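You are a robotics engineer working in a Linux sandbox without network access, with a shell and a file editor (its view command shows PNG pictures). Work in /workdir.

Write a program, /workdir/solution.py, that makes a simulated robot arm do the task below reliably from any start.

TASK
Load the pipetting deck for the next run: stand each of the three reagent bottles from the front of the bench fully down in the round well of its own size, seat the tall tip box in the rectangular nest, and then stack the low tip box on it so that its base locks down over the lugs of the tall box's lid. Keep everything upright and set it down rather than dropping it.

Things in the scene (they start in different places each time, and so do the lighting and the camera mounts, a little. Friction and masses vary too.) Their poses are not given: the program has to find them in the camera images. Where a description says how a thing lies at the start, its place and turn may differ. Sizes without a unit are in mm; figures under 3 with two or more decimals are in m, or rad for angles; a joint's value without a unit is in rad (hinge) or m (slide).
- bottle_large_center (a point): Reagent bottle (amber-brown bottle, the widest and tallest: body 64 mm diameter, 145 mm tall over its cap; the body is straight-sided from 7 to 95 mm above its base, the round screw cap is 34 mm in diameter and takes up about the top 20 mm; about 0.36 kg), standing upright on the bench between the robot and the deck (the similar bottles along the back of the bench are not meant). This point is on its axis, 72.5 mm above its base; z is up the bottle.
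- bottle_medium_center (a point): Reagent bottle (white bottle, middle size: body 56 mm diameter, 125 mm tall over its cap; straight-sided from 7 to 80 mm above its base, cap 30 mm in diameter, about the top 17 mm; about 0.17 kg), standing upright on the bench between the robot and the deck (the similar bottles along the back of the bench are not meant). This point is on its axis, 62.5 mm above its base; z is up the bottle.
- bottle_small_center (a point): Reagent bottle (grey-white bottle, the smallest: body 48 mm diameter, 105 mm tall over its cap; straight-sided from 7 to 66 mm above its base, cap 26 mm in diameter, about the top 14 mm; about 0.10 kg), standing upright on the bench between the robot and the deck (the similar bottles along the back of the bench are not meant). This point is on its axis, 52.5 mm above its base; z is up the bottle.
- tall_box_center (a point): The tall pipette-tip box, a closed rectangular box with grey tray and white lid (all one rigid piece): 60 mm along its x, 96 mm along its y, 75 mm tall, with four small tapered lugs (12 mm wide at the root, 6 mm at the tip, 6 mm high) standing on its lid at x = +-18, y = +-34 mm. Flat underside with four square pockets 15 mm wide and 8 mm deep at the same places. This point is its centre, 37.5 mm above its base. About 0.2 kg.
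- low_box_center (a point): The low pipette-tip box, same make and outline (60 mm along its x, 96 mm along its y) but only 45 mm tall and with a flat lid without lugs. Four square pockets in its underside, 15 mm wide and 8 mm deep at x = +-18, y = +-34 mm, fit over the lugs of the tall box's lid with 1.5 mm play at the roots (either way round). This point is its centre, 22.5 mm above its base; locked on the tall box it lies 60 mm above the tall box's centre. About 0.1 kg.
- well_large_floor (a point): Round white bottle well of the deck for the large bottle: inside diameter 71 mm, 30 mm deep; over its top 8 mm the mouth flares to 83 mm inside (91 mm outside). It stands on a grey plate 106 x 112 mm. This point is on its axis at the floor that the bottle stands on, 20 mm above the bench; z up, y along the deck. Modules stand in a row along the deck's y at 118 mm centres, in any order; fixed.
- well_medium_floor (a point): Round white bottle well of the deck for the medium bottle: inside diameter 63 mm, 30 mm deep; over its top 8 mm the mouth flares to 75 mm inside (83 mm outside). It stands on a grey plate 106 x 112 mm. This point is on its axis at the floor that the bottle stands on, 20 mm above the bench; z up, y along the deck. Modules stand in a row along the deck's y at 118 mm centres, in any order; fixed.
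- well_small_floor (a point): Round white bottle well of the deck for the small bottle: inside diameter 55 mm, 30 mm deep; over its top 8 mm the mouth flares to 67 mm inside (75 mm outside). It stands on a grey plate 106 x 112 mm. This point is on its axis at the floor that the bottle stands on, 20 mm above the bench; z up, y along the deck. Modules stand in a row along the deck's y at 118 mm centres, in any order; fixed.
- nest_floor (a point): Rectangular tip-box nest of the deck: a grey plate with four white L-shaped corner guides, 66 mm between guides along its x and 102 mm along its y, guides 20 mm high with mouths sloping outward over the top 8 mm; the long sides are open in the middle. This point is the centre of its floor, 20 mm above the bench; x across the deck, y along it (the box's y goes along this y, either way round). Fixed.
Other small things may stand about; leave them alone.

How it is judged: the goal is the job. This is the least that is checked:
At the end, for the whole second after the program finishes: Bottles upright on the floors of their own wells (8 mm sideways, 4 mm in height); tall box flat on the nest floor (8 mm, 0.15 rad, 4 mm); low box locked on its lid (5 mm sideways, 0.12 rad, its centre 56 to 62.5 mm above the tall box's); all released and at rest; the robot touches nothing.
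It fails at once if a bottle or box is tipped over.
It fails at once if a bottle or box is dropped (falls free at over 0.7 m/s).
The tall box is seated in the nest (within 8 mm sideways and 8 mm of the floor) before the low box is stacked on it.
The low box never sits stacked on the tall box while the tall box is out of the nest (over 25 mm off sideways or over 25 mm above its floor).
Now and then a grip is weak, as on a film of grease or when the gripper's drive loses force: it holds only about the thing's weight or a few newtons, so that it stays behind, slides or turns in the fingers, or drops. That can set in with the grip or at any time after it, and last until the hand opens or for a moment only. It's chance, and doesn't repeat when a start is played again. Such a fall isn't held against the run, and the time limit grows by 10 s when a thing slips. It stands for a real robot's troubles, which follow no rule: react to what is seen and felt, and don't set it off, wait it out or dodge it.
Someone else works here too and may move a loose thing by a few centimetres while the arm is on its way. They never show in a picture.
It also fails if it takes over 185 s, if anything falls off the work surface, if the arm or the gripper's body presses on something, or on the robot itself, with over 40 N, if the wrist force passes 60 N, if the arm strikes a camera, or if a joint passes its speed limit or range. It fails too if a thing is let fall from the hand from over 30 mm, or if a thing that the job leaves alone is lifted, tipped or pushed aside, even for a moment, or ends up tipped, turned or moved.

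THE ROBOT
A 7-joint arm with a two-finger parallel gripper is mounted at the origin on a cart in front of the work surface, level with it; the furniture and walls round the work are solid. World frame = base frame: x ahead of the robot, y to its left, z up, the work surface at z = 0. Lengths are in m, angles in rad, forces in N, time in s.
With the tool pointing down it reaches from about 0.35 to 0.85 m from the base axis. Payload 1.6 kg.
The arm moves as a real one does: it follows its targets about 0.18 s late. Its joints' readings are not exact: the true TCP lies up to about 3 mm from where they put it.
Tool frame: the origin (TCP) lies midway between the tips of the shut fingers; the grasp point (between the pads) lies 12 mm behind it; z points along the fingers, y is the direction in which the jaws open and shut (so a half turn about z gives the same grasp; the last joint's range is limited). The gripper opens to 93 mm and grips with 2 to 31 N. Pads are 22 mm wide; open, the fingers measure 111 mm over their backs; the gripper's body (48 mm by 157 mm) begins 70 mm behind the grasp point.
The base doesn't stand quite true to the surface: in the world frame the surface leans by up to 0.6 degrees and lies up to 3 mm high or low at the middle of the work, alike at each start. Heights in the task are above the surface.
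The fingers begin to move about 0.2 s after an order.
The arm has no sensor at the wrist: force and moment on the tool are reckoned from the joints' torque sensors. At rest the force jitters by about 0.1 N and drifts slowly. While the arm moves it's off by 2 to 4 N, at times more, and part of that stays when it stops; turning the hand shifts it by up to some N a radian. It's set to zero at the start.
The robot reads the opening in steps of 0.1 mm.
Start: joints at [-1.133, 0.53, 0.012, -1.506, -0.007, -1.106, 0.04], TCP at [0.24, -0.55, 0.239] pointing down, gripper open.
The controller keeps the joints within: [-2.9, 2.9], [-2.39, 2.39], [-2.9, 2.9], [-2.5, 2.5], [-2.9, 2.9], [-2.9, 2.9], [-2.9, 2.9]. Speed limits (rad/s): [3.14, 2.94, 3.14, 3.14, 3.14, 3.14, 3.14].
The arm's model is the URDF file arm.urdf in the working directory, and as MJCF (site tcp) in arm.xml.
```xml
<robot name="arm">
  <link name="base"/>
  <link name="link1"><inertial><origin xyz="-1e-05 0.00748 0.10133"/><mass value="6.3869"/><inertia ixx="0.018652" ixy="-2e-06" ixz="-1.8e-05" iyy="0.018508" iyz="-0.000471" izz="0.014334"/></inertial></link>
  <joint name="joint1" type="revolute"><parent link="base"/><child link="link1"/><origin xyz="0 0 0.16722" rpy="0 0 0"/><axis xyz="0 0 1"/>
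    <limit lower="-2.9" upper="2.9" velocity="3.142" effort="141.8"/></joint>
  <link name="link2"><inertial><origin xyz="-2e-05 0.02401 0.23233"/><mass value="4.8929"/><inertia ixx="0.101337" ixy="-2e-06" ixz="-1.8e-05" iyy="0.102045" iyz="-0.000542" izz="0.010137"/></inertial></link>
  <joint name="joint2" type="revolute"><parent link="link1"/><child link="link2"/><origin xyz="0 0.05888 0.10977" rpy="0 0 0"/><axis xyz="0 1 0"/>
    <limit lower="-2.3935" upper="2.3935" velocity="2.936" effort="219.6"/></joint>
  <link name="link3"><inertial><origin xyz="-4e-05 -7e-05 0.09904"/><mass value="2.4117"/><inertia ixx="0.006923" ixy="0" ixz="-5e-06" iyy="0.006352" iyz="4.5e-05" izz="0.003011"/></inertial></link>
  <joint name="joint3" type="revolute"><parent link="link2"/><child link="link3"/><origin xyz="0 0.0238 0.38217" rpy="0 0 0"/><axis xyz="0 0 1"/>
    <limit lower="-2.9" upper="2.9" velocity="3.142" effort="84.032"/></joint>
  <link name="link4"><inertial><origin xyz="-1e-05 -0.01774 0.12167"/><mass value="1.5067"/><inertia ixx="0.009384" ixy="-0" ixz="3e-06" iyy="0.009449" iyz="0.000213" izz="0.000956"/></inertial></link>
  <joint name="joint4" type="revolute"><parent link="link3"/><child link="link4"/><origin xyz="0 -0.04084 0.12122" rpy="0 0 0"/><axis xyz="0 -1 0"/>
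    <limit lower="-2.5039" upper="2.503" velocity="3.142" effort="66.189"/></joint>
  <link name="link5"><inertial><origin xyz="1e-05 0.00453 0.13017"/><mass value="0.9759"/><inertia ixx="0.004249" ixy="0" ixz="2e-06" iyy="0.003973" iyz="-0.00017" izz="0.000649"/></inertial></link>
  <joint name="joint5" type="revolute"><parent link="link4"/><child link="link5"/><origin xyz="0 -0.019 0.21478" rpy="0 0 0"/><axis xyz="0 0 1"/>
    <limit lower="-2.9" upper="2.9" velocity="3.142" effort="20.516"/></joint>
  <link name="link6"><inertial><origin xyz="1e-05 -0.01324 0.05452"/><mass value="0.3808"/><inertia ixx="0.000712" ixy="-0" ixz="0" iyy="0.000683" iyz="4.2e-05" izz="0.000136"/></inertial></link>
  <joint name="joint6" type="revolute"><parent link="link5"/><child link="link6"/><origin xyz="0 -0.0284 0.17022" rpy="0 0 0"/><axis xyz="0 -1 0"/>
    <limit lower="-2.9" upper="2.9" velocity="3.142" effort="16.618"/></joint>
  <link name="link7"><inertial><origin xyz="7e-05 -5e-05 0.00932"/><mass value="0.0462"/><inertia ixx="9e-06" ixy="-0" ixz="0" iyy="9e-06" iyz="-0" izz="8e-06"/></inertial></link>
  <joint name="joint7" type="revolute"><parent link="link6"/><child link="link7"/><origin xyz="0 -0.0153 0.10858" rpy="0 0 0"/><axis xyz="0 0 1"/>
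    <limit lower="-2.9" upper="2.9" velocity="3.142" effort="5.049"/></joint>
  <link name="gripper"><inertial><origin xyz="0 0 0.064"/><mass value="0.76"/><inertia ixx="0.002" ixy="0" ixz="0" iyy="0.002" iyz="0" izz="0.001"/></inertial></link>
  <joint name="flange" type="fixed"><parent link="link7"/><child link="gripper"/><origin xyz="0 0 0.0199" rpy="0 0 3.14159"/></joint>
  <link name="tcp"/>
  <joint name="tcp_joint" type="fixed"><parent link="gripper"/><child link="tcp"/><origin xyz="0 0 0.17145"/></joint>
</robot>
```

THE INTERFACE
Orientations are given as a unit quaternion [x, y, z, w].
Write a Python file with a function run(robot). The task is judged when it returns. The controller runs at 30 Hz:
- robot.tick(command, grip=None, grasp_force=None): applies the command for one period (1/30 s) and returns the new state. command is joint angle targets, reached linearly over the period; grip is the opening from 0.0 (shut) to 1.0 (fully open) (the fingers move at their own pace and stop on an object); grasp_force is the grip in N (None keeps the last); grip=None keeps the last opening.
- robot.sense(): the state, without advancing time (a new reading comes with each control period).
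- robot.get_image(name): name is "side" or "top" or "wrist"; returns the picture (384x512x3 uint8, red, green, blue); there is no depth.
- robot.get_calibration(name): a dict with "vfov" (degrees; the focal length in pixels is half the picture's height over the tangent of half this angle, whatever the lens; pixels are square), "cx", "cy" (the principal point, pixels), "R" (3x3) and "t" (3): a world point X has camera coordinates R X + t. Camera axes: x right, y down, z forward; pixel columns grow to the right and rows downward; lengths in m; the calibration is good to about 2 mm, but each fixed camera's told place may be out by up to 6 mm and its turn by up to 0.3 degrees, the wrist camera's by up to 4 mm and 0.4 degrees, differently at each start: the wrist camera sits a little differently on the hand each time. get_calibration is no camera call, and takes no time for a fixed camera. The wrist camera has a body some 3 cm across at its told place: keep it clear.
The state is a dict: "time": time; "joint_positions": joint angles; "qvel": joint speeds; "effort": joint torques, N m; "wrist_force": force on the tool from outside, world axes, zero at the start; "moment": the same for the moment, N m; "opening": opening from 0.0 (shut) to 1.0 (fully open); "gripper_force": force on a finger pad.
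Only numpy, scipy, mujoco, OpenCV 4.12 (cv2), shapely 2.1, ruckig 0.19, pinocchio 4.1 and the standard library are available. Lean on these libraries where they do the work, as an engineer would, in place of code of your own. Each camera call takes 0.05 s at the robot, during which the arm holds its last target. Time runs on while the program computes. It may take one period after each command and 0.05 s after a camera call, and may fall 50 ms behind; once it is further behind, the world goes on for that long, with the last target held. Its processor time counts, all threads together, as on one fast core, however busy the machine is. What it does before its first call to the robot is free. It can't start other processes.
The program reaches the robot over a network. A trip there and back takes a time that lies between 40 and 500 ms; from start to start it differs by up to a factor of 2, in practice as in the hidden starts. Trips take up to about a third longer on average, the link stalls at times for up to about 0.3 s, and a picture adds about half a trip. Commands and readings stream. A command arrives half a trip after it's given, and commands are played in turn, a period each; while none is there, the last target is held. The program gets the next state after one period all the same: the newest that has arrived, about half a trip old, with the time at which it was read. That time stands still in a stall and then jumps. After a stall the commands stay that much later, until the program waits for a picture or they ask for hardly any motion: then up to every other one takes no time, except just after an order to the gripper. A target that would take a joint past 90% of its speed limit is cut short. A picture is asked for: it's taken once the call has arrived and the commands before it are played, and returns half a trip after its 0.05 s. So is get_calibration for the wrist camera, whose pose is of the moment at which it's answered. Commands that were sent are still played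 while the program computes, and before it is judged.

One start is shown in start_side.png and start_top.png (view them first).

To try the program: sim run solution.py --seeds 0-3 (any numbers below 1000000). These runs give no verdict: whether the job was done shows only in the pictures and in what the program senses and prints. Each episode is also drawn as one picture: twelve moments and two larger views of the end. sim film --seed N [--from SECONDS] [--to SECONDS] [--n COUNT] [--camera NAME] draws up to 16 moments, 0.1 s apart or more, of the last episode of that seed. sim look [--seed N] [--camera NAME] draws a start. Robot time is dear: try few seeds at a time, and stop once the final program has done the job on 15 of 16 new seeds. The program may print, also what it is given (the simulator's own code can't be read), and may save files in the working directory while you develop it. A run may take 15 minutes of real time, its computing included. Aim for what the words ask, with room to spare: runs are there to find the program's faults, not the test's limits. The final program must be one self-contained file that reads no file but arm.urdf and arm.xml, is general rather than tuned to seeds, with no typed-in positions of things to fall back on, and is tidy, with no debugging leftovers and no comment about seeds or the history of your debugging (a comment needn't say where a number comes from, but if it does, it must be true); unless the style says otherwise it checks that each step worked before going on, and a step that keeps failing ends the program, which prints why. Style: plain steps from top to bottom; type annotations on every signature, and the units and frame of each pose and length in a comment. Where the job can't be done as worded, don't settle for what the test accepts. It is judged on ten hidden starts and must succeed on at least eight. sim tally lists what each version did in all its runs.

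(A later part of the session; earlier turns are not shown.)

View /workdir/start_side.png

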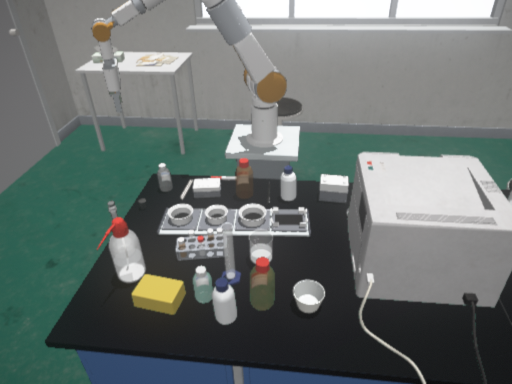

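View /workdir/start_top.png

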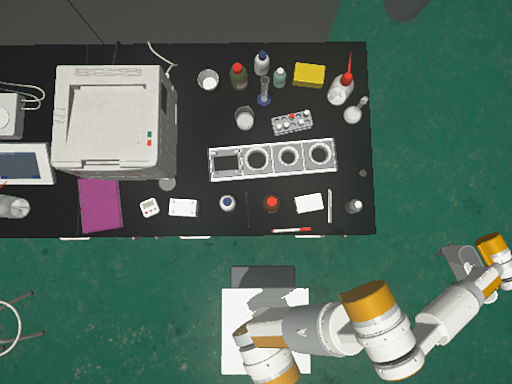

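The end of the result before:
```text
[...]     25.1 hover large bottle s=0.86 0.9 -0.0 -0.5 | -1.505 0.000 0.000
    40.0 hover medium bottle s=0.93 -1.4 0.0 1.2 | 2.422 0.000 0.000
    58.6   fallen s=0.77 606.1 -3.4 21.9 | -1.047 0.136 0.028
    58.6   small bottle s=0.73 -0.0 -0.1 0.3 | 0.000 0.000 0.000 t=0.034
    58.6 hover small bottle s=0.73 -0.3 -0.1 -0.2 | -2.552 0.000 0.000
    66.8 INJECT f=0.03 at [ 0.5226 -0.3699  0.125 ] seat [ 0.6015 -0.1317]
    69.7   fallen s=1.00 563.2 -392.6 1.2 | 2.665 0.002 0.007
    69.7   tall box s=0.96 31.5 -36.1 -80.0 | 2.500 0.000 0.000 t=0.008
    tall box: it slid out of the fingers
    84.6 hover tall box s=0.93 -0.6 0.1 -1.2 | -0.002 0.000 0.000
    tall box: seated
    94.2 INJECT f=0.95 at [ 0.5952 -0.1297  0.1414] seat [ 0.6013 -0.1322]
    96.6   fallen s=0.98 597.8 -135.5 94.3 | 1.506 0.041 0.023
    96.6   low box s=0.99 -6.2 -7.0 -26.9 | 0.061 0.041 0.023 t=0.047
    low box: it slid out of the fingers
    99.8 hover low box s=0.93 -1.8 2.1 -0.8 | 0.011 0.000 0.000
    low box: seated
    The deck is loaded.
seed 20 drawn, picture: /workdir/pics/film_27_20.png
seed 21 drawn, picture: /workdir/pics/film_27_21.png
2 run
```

```bash
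cd /workdir; python -c "
import cv2,numpy as np
cv2.imwrite('m.png',np.vstack([cv2.imread(f'pics/film_27_{s}.png')[675:] for s in (20,21)]))"; sed -n '345,2000p' solution.py
```

View /workdir/m.png

```text

    def misses(x: Array) -> Array:
        return np.concatenate([(view.pixels(apply(where, points)) * normals).sum(1) - places
                               for view, where, (points, normals, places, _)
                               in zip(views, as_seen(x), matches)])

    x = np.zeros(free.sum())
    for reach in reaches:
        matches = [match_edges(view, where, parts, reach) for view, where in zip(views, as_seen(x))]
        if sum(len(match[0]) for match in matches) < 10:
            return Fit(start, np.eye(4), 0.0)
        slopes = approx_fprime(x, misses, 1e-4)
        base = misses(x) - slopes @ x
        for _ in range(6):
            weighted = slopes.T / (1 + ((base + slopes @ x) / (reach / 4)) ** 2)
            x = np.linalg.solve(weighted @ slopes + np.eye(len(x)), -weighted @ base)
    return Fit(*frames(x), float((np.abs(misses(x)) < 1).sum() / sum(match[3] for match in matches)))


def world_rectangles(view: View, mask: Array, z: float) -> list[Array]:
    """Corners (world x, y in m) of the rectangle round each patch of a mask, at height z (m)."""
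    contours = cv2.findContours(mask, cv2.RETR_EXTERNAL, cv2.CHAIN_APPROX_SIMPLE)[0]
    return [cv2.boxPoints(cv2.minAreaRect(view.ground(contour[:, 0], z).astype(np.float32)))
            for contour in contours]


def square(view: View, side: float) -> Array:
    """A square kernel that covers side (m) on the bench in the top view."""
    return np.ones((int(side * view.focal / view.camera[2, 3]) | 1,) * 2, np.uint8)


def spot_deck(top: View) -> Array:
    """The deck's frame, roughly: the light patch of its size in the top view."""
    lighter = cv2.morphologyEx(top.picture.min(2), cv2.MORPH_TOPHAT, square(top, 0.18)) > 30
    mask = binary_fill_holes(lighter).astype(np.uint8)
    disc = cv2.getStructuringElement(cv2.MORPH_ELLIPSE, square(top, 0.10).shape)
    for corners in world_rectangles(top, cv2.morphologyEx(mask, cv2.MORPH_OPEN, disc), FLOOR_HEIGHT):
        short, long = sorted([corners[1] - corners[0], corners[2] - corners[1]], key=np.linalg.norm)
        size = np.linalg.norm([short, long], axis=1)
        centre = corners.mean(0)
        if np.allclose(size, DECK_SIZE, atol=0.04) and 0.35 < centre[0] < 0.85:
            return frame(*centre, 0, wrap(np.arctan2(short[1], short[0]), np.pi))
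    raise Failure("the deck does not show in the top view")


def spot_bulky(top: View) -> list[Array]:
    """Top outlines (m) of the big light-coloured equipment on the bench."""
    red, green, _ = np.moveaxis(top.picture, -1, 0)
    mask = ((green > 70) & (green < 1.25 * red)).astype(np.uint8)
    mask = cv2.morphologyEx(mask, cv2.MORPH_CLOSE, square(top, 0.032))
    mask = cv2.morphologyEx(mask, cv2.MORPH_OPEN, square(top, 0.26))
    return [np.c_[corners, np.full(4, BULKY_HEIGHT)] for corners in world_rectangles(top, mask, 0)
            if corners[:, 0].min() > 0.3]


def spot_thing(top: View, thing: Thing, deck: Array, others: list[Thing]) -> Array:
    """A thing's frame, roughly, by its cap or lid in the top view: on the bench at the deck's
    near side, away from the other things."""
    places = grid(np.arange(-0.34, 0.06, 0.0036), span(0.50, 0.0036), [0])
    places = apply(deck, places[(np.abs(places[:, :2]) > np.array(DECK_SIZE) / 2 + 0.015).any(1)])
    for other in others:
        places = places[np.linalg.norm(places[:, :2] - other.frame[:2, 3], axis=1) > 0.045]
    middle = places.mean(0)
    yaws = np.arange(0, np.pi, 0.13) if thing.is_box else [0]
    points = thing.parts[0].points
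    face = [Part(points[points[:, 2] > thing.height - 0.005], int(thing.colour == "white"))]
    guesses = search(top, thing, face, [frame(*middle, yaw) for yaw in yaws], places - middle,
                     1.2, 1 if thing.is_box else 12)
    guesses = guesses if thing.colour == "white" else guesses[:1]
    fits = [fit([top], guess, face if thing.is_box else thing.parts,
                [0.004, 0.004, 0, 0.1 * thing.is_box, 0, 0], (2, 2)) for guess in guesses]
    if not fits:
        raise Failure(f"the {thing.name} does not show in the top view")
    return best_of(fits).frame


def lug_shade(top: View, box: Thing) -> float:
    """How much darker a box's lid is in the top view where a tall box has its lugs."""
    spots = oblong(0.034, 0.018, box.height)[:, None] + ring(0.004, 0, 8)
    grey = top.colours(top.pixels(apply(box.frame, spots))).mean(2)
    lid = top.colours(top.pixels(apply(box.frame, ring(0.012, box.height)[None]))).mean(2)
    return float(np.median(1 - grey.min(1) / np.median(lid)))


def swap_boxes(tall: Thing, low: Thing, eye: Array) -> None:
    """Exchange the boxes' frames, keeping each lid on its line of sight from eye (m)."""
    moved = []
    for old, new in ((low, tall), (tall, low)):
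        sight_line = old.frame[:3, 3] + [0, 0, old.height] - eye
        moved.append(frame(*sight_line[:2] * (new.height - old.height) / sight_line[2]) @ old.frame)
    tall.frame, low.frame = moved


# ---------------------------------------------------------------- the arm

class Arm:
    """Straight-line motion of the hand, the gripper, and the cameras."""
    FLIP = np.diag([1.0, -1.0, -1.0, 1.0])   # the hand frame in the tool frame
    JOINTS = [0, 1, 3, 4, 5, 6]              # the third joint stays as it starts

    def __init__(self, robot: Any) -> None:
        self.model = mujoco.MjModel.from_xml_path("arm.xml")
        self.data = mujoco.MjData(self.model)
        self.robot = robot
        self.lens = robot.get_calibration("wrist")
        self.state = robot.sense()
        self.joints = np.array(self.state["joint_positions"])   # rad, as last commanded
        self.pose = pose_of(self.hand())                        # of the hand, as last commanded
        self.mount = inverse(self.hand()) @ camera_frame(self.lens)   # camera in the hand frame
        self.gap = FULL_OPENING                                 # m between the pads, as commanded

    def hand_at(self, joints: Array) -> Array:
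        """The hand's frame for joint angles (rad)."""
        self.data.qpos[:] = joints
        mujoco.mj_kinematics(self.model, self.data)
        tool = np.eye(4)
        tool[:3, :3], tool[:3, 3] = self.data.site_xmat[0].reshape(3, 3), self.data.site_xpos[0]
        return tool @ self.FLIP

    def hand(self) -> Array:
        """The hand's frame by the joints' readings."""
        return self.hand_at(self.state["joint_positions"])

    def opening(self) -> float:
        """The measured distance (m) between the pads."""
        return self.state["opening"] * FULL_OPENING

    def force(self) -> Array:
        """The force (N, world axes) on the hand, with a drifting offset."""
        return np.array(self.state["wrist_force"])

    def step(self, pose: Array) -> None:
        """Command a hand pose for one period."""
        goal, joints, jacobian = frame(*pose), self.joints.copy(), np.zeros((6, 7))
        for _ in range(10):
            now = self.hand_at(joints)
            error = np.r_[goal[:3, 3] - now[:3, 3],
                          Rotation.from_matrix(goal[:3, :3] @ now[:3, :3].T).as_rotvec()]
            if np.abs(error).max() < 1e-5:
                break
            mujoco.mj_comPos(self.model, self.data)
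            mujoco.mj_jacSite(self.model, self.data, jacobian[:3], jacobian[3:], 0)
            joints[self.JOINTS] += np.linalg.solve(jacobian[:, self.JOINTS], error)
        if np.abs(error).max() > 1e-3 or (np.abs(joints) > self.model.jnt_range[:, 1] - 0.02).any():
            raise Failure(f"the hand cannot reach {np.round(pose, 3)}")
        self.pose, self.joints = pose, joints
        self.state = self.robot.tick(joints, grip=self.gap / FULL_OPENING, grasp_force=GRIP_FORCE)

    def wait(self, done: Callable[[], bool], limit: float) -> bool:
        """Hold still until done, for at most limit (s)."""
        for _ in range(round(limit / PERIOD)):
            self.step(self.pose)
            if done():
                return True
        return False

    def settle(self) -> None:
        """Wait until the arm has caught up with its commands and stands still."""
        self.wait(lambda: np.abs(self.state["qvel"]).max() < 0.012
                  and np.abs(self.state["joint_positions"] - self.joints).max() < 0.004, 1.5)

    def move(self, waypoints: list[Array], speed: float = 0.45, push: float = 1.2,
             stop: Callable[[], bool] = lambda: False) -> bool:
        """Move through hand poses on straight lines with rounded corners, at speed (m/s) and
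        acceleration push (m/s^2). Gives False if stop cut the move short."""
        legs, start, begins, end = [], self.pose, 0.0, 0.0
        for before, after in itertools.pairwise([start] + waypoints):
            if np.abs(after - before).max() < 1e-5:
                continue
            order, leg = ruckig.InputParameter(6), ruckig.Trajectory(6)
            order.target_position = list(after - before)
            order.max_velocity = [speed] * 3 + [1.5, 0.6, 0.6]
            order.max_acceleration = [push] * 3 + [4.0, 2.0, 2.0]
            order.max_jerk = [6 * push] * 3 + [24.0, 12.0, 12.0]
            order.synchronization = ruckig.Synchronization.Phase
            ruckig.Ruckig(6).calculate(order, leg)
            legs.append((begins, leg))
            end = max(end, begins + leg.duration)
            begins = max(begins, end - 0.25)
        for time in np.arange(PERIOD, end + PERIOD, PERIOD):
            self.step(start + sum(np.array(leg.at_time(np.clip(time - began, 0, leg.duration))[0])
                                  for began, leg in legs))
            if stop():
                return False
        return True

    def feel_to(self, pose: Array, speed: float, limit: float) -> bool:
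        """Go down to a hand pose at speed (m/s). If the hand is pushed up by more than limit (N)
        on the way, stay where that happened and give False."""
        self.settle()
        rest = self.force()[2]

        def touched() -> bool:
            return self.force()[2] - rest > limit

        if self.move([pose], speed, 0.6, touched) and not self.wait(touched, 0.45):
            return True
        self.move([np.r_[self.hand()[:3, 3] + [0, 0, 0.001], self.pose[3:]]], push=3.0)
        return False

    def open(self, gap: float) -> None:
        """Open the fingers to gap (m) and wait for them."""
        self.gap = gap
        if not self.wait(lambda: self.opening() > gap - 0.002, 3.0):
            raise Failure("the gripper does not open")

    def close(self) -> None:
        """Shut the fingers and wait until they have stopped."""
        self.gap, wide = 0.0, self.opening()
        self.wait(lambda: self.opening() < wide - 0.002, 1.5)
        for _ in range(12):
            before, since = self.opening(), self.state["time"]
            self.wait(lambda: self.state["time"] > since + 0.15, 1.0)
            if abs(self.opening() - before) < 0.0004:
                return

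    def look(self) -> View:
        """A wrist picture taken at rest; the gripper's body fills its lowest rows."""
        self.settle()
        picture = self.robot.get_image("wrist")
        self.state = self.robot.sense()
        return View(picture, self.lens, self.hand() @ self.mount, 350)

    def look_from_top(self) -> View:
        lens, picture = self.robot.get_calibration("top"), self.robot.get_image("top")
        return View(picture, lens, camera_frame(lens), len(picture))


# ---------------------------------------------------------------- keeping clear

@dataclass
class Cell:
    """What is known about the bench."""
    things: list[Thing]    # the three bottles, the tall box, the low box
    deck: Array            # frame
    bulky: list[Array]     # top outlines (m) of big equipment
    park: Array            # hand pose that leaves the top view free
    top_error: Array = field(default_factory=lambda: np.zeros(3))   # m, wrist minus top view

    def bench_height(self, place: Array) -> float:
        """The bench's height (m) at a world x, y (m), from the plane that the deck lies in."""
        normal, origin = self.deck[:3, 2], self.deck[:3, 3]
        return float(origin[2] - normal[:2] @ (place[:2] - origin[:2]) / normal[2])

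    def on_bench(self, spotted: Array) -> Array:
        """A frame spotted in the top view, corrected for that camera's error and set on the bench."""
        pose = pose_of(frame(*self.top_error) @ spotted)
        return frame(*pose[:2], self.bench_height(pose), pose[3])

    def deck_solid(self) -> Array:
        """The top outline (m) of the prism that encloses the deck."""
        return apply(self.deck, oblong(DECK_SIZE[0] / 2, DECK_SIZE[1] / 2, RIM_HEIGHT))

    def obstacles(self, but: Thing | None) -> list[Array]:
        """Top outlines (m) of everything tall, but for one thing."""
        return self.bulky + [self.deck_solid()] + [
            apply(thing.frame, solid) for thing in self.things if thing is not but for solid in thing.solids]


def hand_solids(gap: float) -> list[Array]:
    """Undersides (m, hand frame) of the fingers opened to gap (m), the body and the camera."""
    return [oblong(0.013, gap / 2 + 0.010, 0), oblong(0.026, 0.080, 0.075),
            oblong(0.040, 0.025, 0.132) + [0.062, 0.010, 0]]


def clearance(poses: Array, solids: list[Array], obstacles: list[Array]) -> float:
    """The least room (m) between undersides carried through hand poses and obstacles.
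    Room to the side counts for less than room above, as places are less sure than heights."""
    footprints = np.array([shapely.Polygon(obstacle[:, :2]) for obstacle in obstacles])
    tops = np.array([obstacle[:, 2].max() for obstacle in obstacles])
    turns = Rotation.from_euler("ZYX", poses[:, 3:]).as_matrix()
    room = np.inf
    for solid in solids:
        corners = solid @ turns.transpose(0, 2, 1) + poses[:, None, :3]
        beside = shapely.distance(shapely.polygons(corners[..., :2])[:, None], footprints)
        above = corners[..., 2].min(1)[:, None] - tops
        room = min(room, np.maximum(0.3 * beside, above).min())
    return float(room)


def best_hand_pose(arm: Arm, cell: Cell, thing: Thing, where: Array, held: Array) -> Array:
    """The hand pose that has a thing at the frame where, given its frame held in the hand. Of the
    turns that the thing's symmetry allows, take one with room that is near the present one."""
    obstacles, solids = cell.obstacles(thing), hand_solids(thing.width + 2 * JAW_PLAY)
    if np.linalg.norm(where[:2, 3] - thing.seat[:2, 3]) < 0.02:
        solids = solids[1:]   # at a seat the fingers always have room
    bearing = np.arctan2(where[1, 3], where[0, 3])
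    if thing.is_box:
        turns = np.array([0, np.pi])
    else:
        turns = arm.pose[3] - pose_of(where @ inverse(held))[3] + np.arange(0, 2 * np.pi, np.pi / 12)
    poses = [pose_of(where @ frame(yaw=turn) @ inverse(held), bearing) for turn in turns]
    return max((pose for pose in poses if abs(pose[3] - bearing) < YAW_RANGE),
               key=lambda pose: min(clearance(pose[None], solids, obstacles), MARGIN)
< truncated lines 295-352 >
...s = [Part(apply(slots[slot], part.points), part.contrast)
             for thing, slot in zip(owners, order) for part in thing.module]
    first = fit(views[:1], frame(*moves.mean(0)) @ rough @ frame(yaw=turn), parts,
                [0.005, 0.005, 0.003, 0.02, 0, 0], (4, 3, 2))
    result = fit(views, first.frame, parts, [0.01, 0.01, 0.004, 0.03, 0.004, 0.006],
                 (14, 14, 10, 6, 3, 2, 2), [0.003, 0.003, 0.003, 0.02, 0.004, 0.004])
    if result.support < 0.6:
        raise Failure("the deck's modules do not fit the wrist pictures")

    arm.mount = arm.mount @ result.remount
    cell.deck = result.frame
    in_top = fit([top], cell.deck, parts, [0.01, 0.01, 0, 0.01, 0, 0], (4, 4, 3, 2, 2))
    cell.top_error = cell.deck[:3, 3] - in_top.frame[:3, 3]
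    for thing, slot in zip(owners, order):
        thing.seat = upright(cell.deck @ slots[slot] @ frame(z=FLOOR_HEIGHT, yaw=np.pi / 2))


def sharpen(view: View, thing: Thing, shell: Array) -> Array:
    """Shift a shell's frame by a few mm to where most of its outline lies on an edge. Unlike a
    fit, this is not drawn to a stronger edge that runs beside part of the outline."""
    shifts = grid(span(0.003, 0.0006), span(0.003, 0.0006), span(0.003, 0.0015))
    return frame(*shifts[score_shifts(view, shell, thing.parts, shifts, 1.0).argmax()]) @ shell


def sight(view: View, thing: Thing, guess: Array, radius: float) -> Fit:
    """Find the shell of a thing in a wrist view, within radius (m) of a guessed frame."""
    yaws = span(0.06 + 9 * radius, 0.06) if thing.is_box else [0]
    starts = [guess @ frame(yaw=yaw) @ thing.skew for yaw in yaws]
    shifts = grid(span(radius, 0.0025), span(radius, 0.0025), [0])
    lean = 0.005 if thing.is_box else 0.03
    doubt = [0.004, 0.004, 0.003, 0.05 * thing.is_box, lean, lean]
    fits = []
    for start in [guess @ thing.skew] + search(view, thing, thing.parts, starts, shifts, 2.5, 2):
        fits += [fit([view], sharpen(view, thing, start), thing.parts, doubt, (1.5, 1.5, 1.5)),
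                 fit([view], start, thing.parts, doubt, (6, 4, 2, 2))]
    return max(fits, key=lambda result: result.support - 10 * abs(result.frame[2, 3] - guess[2, 3]))


def sight_leaning(view: View, thing: Thing, starts: list[Array], shifts: Array) -> Fit:
    """Find the shell of a thing that may lean, from start frames moved by world shifts (m)."""
    doubt = [0.01, 0.01, 0.01, 0.1 * thing.is_box, 0.12, 0.12]
    fits = [fit([view], start, thing.parts, doubt, reaches)
            for start in search(view, thing, thing.parts, starts, shifts, 3.0, 3)
            for reaches in ((4, 3, 2, 2), (10, 8, 8, 6, 4, 3, 2, 2))]
    return best_of(fits)


def sight_fallen(view: View, cell: Cell, thing: Thing, radius: float) -> Fit:
    """Find the shell of a thing within radius (m) of where it was, at any turn: on the bench
    or, if it was near the deck, anywhere up to just above its seat."""
    place = pose_of(thing.frame)
    bench = cell.bench_height(place)
    near_deck = shapely.Polygon(cell.deck_solid()[:, :2]).distance(shapely.Point(place[:2])) < radius
    yaws = np.arange(0, np.pi, 0.08) if thing.is_box else [0]
    shifts = grid(span(radius, 0.004), span(radius, 0.004), [0])
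    fits = [sight_leaning(view, thing, [frame(*place[:2], z, place[3] + yaw) for yaw in yaws], shifts)
            for z in (np.arange(bench, thing.seat[2, 3] + 0.035, 0.02) if near_deck else [bench])]
    return best_of([result for result in fits if result.frame[2, 3] > bench - 0.008])


def sight_standing(view: View, cell: Cell, thing: Thing) -> Fit:
    """Find the shell of a thing under the hovering hand: about where it was, or else however it
    may have come down. Standing level, in its seat or on the bench, is believed if it fits as well."""
    best = sight(view, thing, thing.frame, 0.055)
    if best.support < GOOD_FIT:
        other = sight_fallen(view, cell, thing, 0.05)
        best = other if other.support > best.support + 0.1 else best
    pose, seat = pose_of(best.frame), pose_of(thing.seat)
    if np.linalg.norm(pose[:2] - seat[:2]) < 0.06:
        level = frame(*seat[:3], pose[3] - thing.is_box * wrap(pose[3] - seat[3], np.pi))
    else:
        level = frame(*pose[:2], cell.bench_height(pose), pose[3])
    if abs(pose[2] - level[2, 3]) < 0.004 and not leans(thing, best.frame):
        return best
    other = sight(view, thing, level, 0.015)
    return other if other.support > best.support - 0.05 else best


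def sight_held(arm: Arm, thing: Thing, held: Array) -> Fit:
    """Measure a thing's frame in the hand, given the frame it had there before. It may have
    slid down or turned about the pads since, or a bottle may be caught askew by its shoulder."""
    view, hand, shell = arm.look(), arm.hand(), held @ thing.skew
    doubt = [0.002, 0.002, 0.002, 0.02 * thing.is_box, 0.01, 0.01]
    best = fit([view], hand @ shell, thing.parts, doubt, (2, 2, 2))
    pads = frame(z=0.012)
    starts = [hand @ pads @ frame(pitch=pitch) @ inverse(pads) @ shell for pitch in span(0.6, 0.05)]
    shifts = grid(span(0.008, 0.002), [0], np.arange(-0.07, 0.007, 0.002)) @ hand[:3, :3].T
    others = [fit([view], start, thing.parts, doubt, (4, 3, 2, 2))
              for start in search(view, thing, thing.parts, starts, shifts, 2.5, 2)]
    if abs(arm.opening() - thing.width) > 0.004 and best_of(others + [best]).support < GOOD_FIT:
        starts = [hand @ frame(pitch=pitch, roll=roll) @ frame(z=-thing.height, yaw=pose_of(held)[3])
                  for pitch, roll in grid(span(0.48, 0.12), span(0.48, 0.12))]
        shifts = grid(span(0.033, 0.003), span(0.015, 0.003), np.arange(0, 0.055, 0.006)) @ hand[:3, :3].T
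        others.append(sight_leaning(view, thing, starts, shifts))
    best = best_of([best] + [other for other in others if other.support > best.support + 0.1])
    return Fit(inverse(hand) @ best.frame @ inverse(thing.skew), best.remount, best.support)


def leans(thing: Thing, shell: Array) -> bool:
    """Whether a shell is clearly tilted. Even a standing bottle's shell looks a little askew."""
    return tilt_of(shell) > (0.03 if thing.is_box else 0.07)


def note(thing: Thing, shell: Array) -> Array:
    """Record where a thing's shell was seen; gives the shift as a pose in its former frame.
    Unless it leans, the thing is taken to stand upright through the middle of its shell."""
    before, thing.frame = thing.frame, shell @ inverse(thing.skew)
    if not leans(thing, shell):
        middle = np.array([0, 0, thing.height / 2])
        thing.frame = frame(*(apply(shell, middle) - middle), pose_of(shell)[3])
        thing.skew = np.eye(4) if thing.is_box else inverse(thing.frame) @ shell
    return pose_of(inverse(before) @ thing.frame)


def find_again(arm: Arm, cell: Cell, thing: Thing) -> None:
    """Find a thing that is not where it was: from above that place, else with the top camera."""
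    place = thing.frame[:3, 3]
    arm.gap = FULL_OPENING
    arm.move([at_height(arm.pose, max(arm.pose[2], 0.25))], 0.25)
    eye = apply(frame(*place[:2], 0.25, arm.pose[3]), np.array([-0.02, 0, 0]))
    travel(arm, cell, np.r_[eye, arm.pose[3], 0, 0])
    seen = sight_fallen(arm.look(), cell, thing, 0.10)
    others = [other for other in cell.things if other is not thing]
    if seen.support > FAIR_FIT and all(np.linalg.norm((seen.frame - other.frame)[:3, 3]) > 0.04 for other in others):
        note(thing, seen.frame)
        return
    travel(arm, cell, cell.park)
    arm.settle()
    thing.frame = cell.on_bench(spot_thing(arm.look_from_top(), thing, cell.deck, others))


def is_seated(thing: Thing) -> bool:
    """Whether a thing was last seen down in its seat."""
    error = inverse(thing.seat) @ thing.frame
    turn = wrap(pose_of(error)[3], np.pi) if thing.is_box else 0.0
    return bool(np.linalg.norm(error[:2, 3]) < thing.play + 0.0015 and abs(error[2, 3]) < 0.006
                and abs(turn) < 0.08 and tilt_of(error) < 0.03)


# ---------------------------------------------------------------- the steps

def grasp_pose(arm: Arm, cell: Cell, thing: Thing) -> Array:
    """The hand pose to grip a thing where it was last seen."""
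    return best_hand_pose(arm, cell, thing, thing.frame, frame(z=-thing.grip_height))


def raised(pose: Array, distance: float) -> Array:
    """A hand pose drawn back along the fingers by distance (m)."""
    return np.r_[apply(frame(*pose), np.array([0, 0, distance])), pose[3:]]


def hover(arm: Arm, cell: Cell, thing: Thing) -> None:
    """Bring the open hand over a thing until a picture shows it there."""
    tall, low = cell.things[3:]
    for _ in range(ATTEMPTS):
        arm.gap = FULL_OPENING
        travel(arm, cell, raised(grasp_pose(arm, cell, thing), thing.height - thing.grip_height + HOVER))
        view = arm.look()
        if thing is tall and not tall.known:
            as_tall, as_low = (sight(view, box, tall.frame, 0.055) for box in (tall, low))
            if as_low.support > max(as_tall.support, FAIR_FIT):
                tall.frame, low.frame = low.frame, upright(as_low.frame)
                continue
        seen = sight_standing(view, cell, thing)
        if seen.support < FAIR_FIT:
            find_again(arm, cell, thing)
            continue
        thing.known = True
        moved = note(thing, seen.frame)
        if np.linalg.norm(moved[:3]) < 0.008 and abs(moved[3]) < 0.15:
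            return
    raise Failure(f"the {thing.name} cannot be found standing")


def let_go(arm: Arm, thing: Thing) -> None:
    """Open the fingers and draw back from the thing, which stands at its frame."""
    arm.open(thing.width + 2 * JAW_PLAY)
    top = apply(inverse(frame(*arm.pose)) @ thing.frame, np.array([0, 0, thing.height]))
    arm.move([raised(arm.pose, max(0.0, top[2] + HOVER))], 0.25)
    arm.gap = FULL_OPENING


def set_down(arm: Arm, thing: Thing, goal: Array, held: Array) -> None:
    """Lower the hand to the pose goal, until the thing (at the frame held in the hand) is felt
    to stand, and let go."""
    arm.move([at_height(goal, max(arm.pose[2], goal[2]))], 0.1, 0.5)
    if arm.pose[2] < goal[2] + 0.006 or arm.feel_to(at_height(goal, goal[2] + 0.005), 0.04, 6.0):
        arm.feel_to(at_height(goal, goal[2] - 0.004), 0.007, 4.0)
    thing.frame = upright(arm.hand() @ held)
    let_go(arm, thing)


def grip(arm: Arm, cell: Cell, thing: Thing) -> Array:
    """From above a thing, go down round it and close the fingers. Gives its frame in the hand."""
    grasp = grasp_pose(arm, cell, thing)
    arm.gap = thing.width + 2 * JAW_PLAY
    travel(arm, cell, raised(grasp, thing.height - thing.grip_height + HOVER))
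    if not arm.feel_to(grasp, 0.07, 7.0):
        let_go(arm, thing)
        raise Retry("the fingers met something on the way down")
    seen = sight(arm.look(), thing, thing.frame, 0.02)
    if seen.support < FAIR_FIT - 0.1 or np.linalg.norm(note(thing, seen.frame)[:2]) > 0.005:
        let_go(arm, thing)
        raise Retry("it is not between the fingers")
    arm.close()
    if abs(arm.opening() - thing.width) > 0.005 or arm.state["gripper_force"] < 0.75 * GRIP_FORCE:
        let_go(arm, thing)
        raise Retry("the fingers did not close firmly on it")
    return inverse(arm.hand()) @ thing.frame


def lift_off(arm: Arm, thing: Thing, gripped: Array) -> Array:
    """Lift a gripped thing a little and check that it came along. Gives its frame in the hand."""
    arm.move([at_height(arm.pose, arm.pose[2] + 0.012)], 0.1, 0.5)
    held = sight_held(arm, thing, gripped).frame
    middle = np.array([0, 0, thing.grip_height])
    slid = np.linalg.norm(apply(held, middle) - apply(gripped, middle))
    if slid > 0.004 or tilt_of(inverse(gripped) @ held) > 0.06 or arm.state["gripper_force"] < 0.75 * GRIP_FORCE:
        set_down(arm, thing, pose_of(thing.frame @ inverse(held), arm.pose[3]), held)
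        raise Retry("the grip is weak")
    return held


def carry(arm: Arm, cell: Cell, thing: Thing, held: Array) -> Array:
    """Carry a thing to above its seat, stopping to look if the fingers' opening changes.
    Gives its frame in the hand, measured there."""
    sag = 0.0   # m that it may hang lower than it is thought to
    for _ in range(ATTEMPTS):
        goal = best_hand_pose(arm, cell, thing, thing.seat, held)
        rise = max(0.025, cell.bench_height(goal) + CARRY_HEIGHT - thing.seat[2, 3]) + sag
        width = arm.opening()
        arrived = arm.move(route(arm, cell, at_height(goal, goal[2] + rise), thing, held), 0.25, 0.7,
                           lambda: abs(arm.opening() - width) > 0.002)
        thing.frame = upright(arm.hand() @ held)
        arm.settle()
        if arm.opening() < 0.010:
            find_again(arm, cell, thing)
            raise Retry("it slid out of the fingers")
        unchanged = arrived and abs(arm.opening() - width) < 0.002
        seen = sight_held(arm, thing, held)
        if seen.support > FAIR_FIT:
            held = seen.frame
        if unchanged or np.linalg.norm((arm.hand() @ held - thing.seat)[:2, 3]) < 0.02:
            return held
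        sag = 0.0 if seen.support > FAIR_FIT else 0.05
    raise Failure(f"the {thing.name} keeps slipping")


def load(arm: Arm, cell: Cell, thing: Thing) -> None:
    """Bring one thing to its seat and see it there, trying again when a step goes wrong."""
    hover(arm, cell, thing)
    for _ in range(ATTEMPTS):
        try:
            held = grip(arm, cell, thing)
            held = lift_off(arm, thing, held)
            held = carry(arm, cell, thing, held)
            set_down(arm, thing, best_hand_pose(arm, cell, thing, thing.seat, held), held)
        except Retry as reason:
            print(f"{thing.name}: {reason}")
        hover(arm, cell, thing)
        if is_seated(thing):
            print(f"{thing.name}: seated")
            return
    raise Failure(f"the {thing.name} is not seated after {ATTEMPTS} tries")


def load_deck(arm: Arm) -> None:
    things = make_things()
    *bottles, tall, low = things

    top = arm.look_from_top()
    cell = Cell(things, spot_deck(top), spot_bulky(top), arm.pose)
    for index, thing in enumerate(things):
        thing.frame = spot_thing(top, thing, cell.deck, things[:index])
    if lug_shade(top, low) > lug_shade(top, tall):
        swap_boxes(tall, low, top.camera[:3, 3])

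    survey_deck(arm, cell, top)
    for thing in things:
        thing.frame = cell.on_bench(thing.frame)

    # Tallest first, so that the gripper's body passes above whatever is still on the bench.
    for thing in bottles + [tall]:
        load(arm, cell, thing)
    low.seat = frame(*tall.frame[:2, 3], tall.seat[2, 3] + tall.height, pose_of(tall.frame)[3])
    load(arm, cell, low)
    arm.move([at_height(arm.pose, 0.22)], 0.25)
    arm.settle()


def run(robot: Any) -> None:
    try:
        load_deck(Arm(robot))
        print("The deck is loaded.")
    except Failure as reason:
        print(f"Stopped: {reason}.")
```

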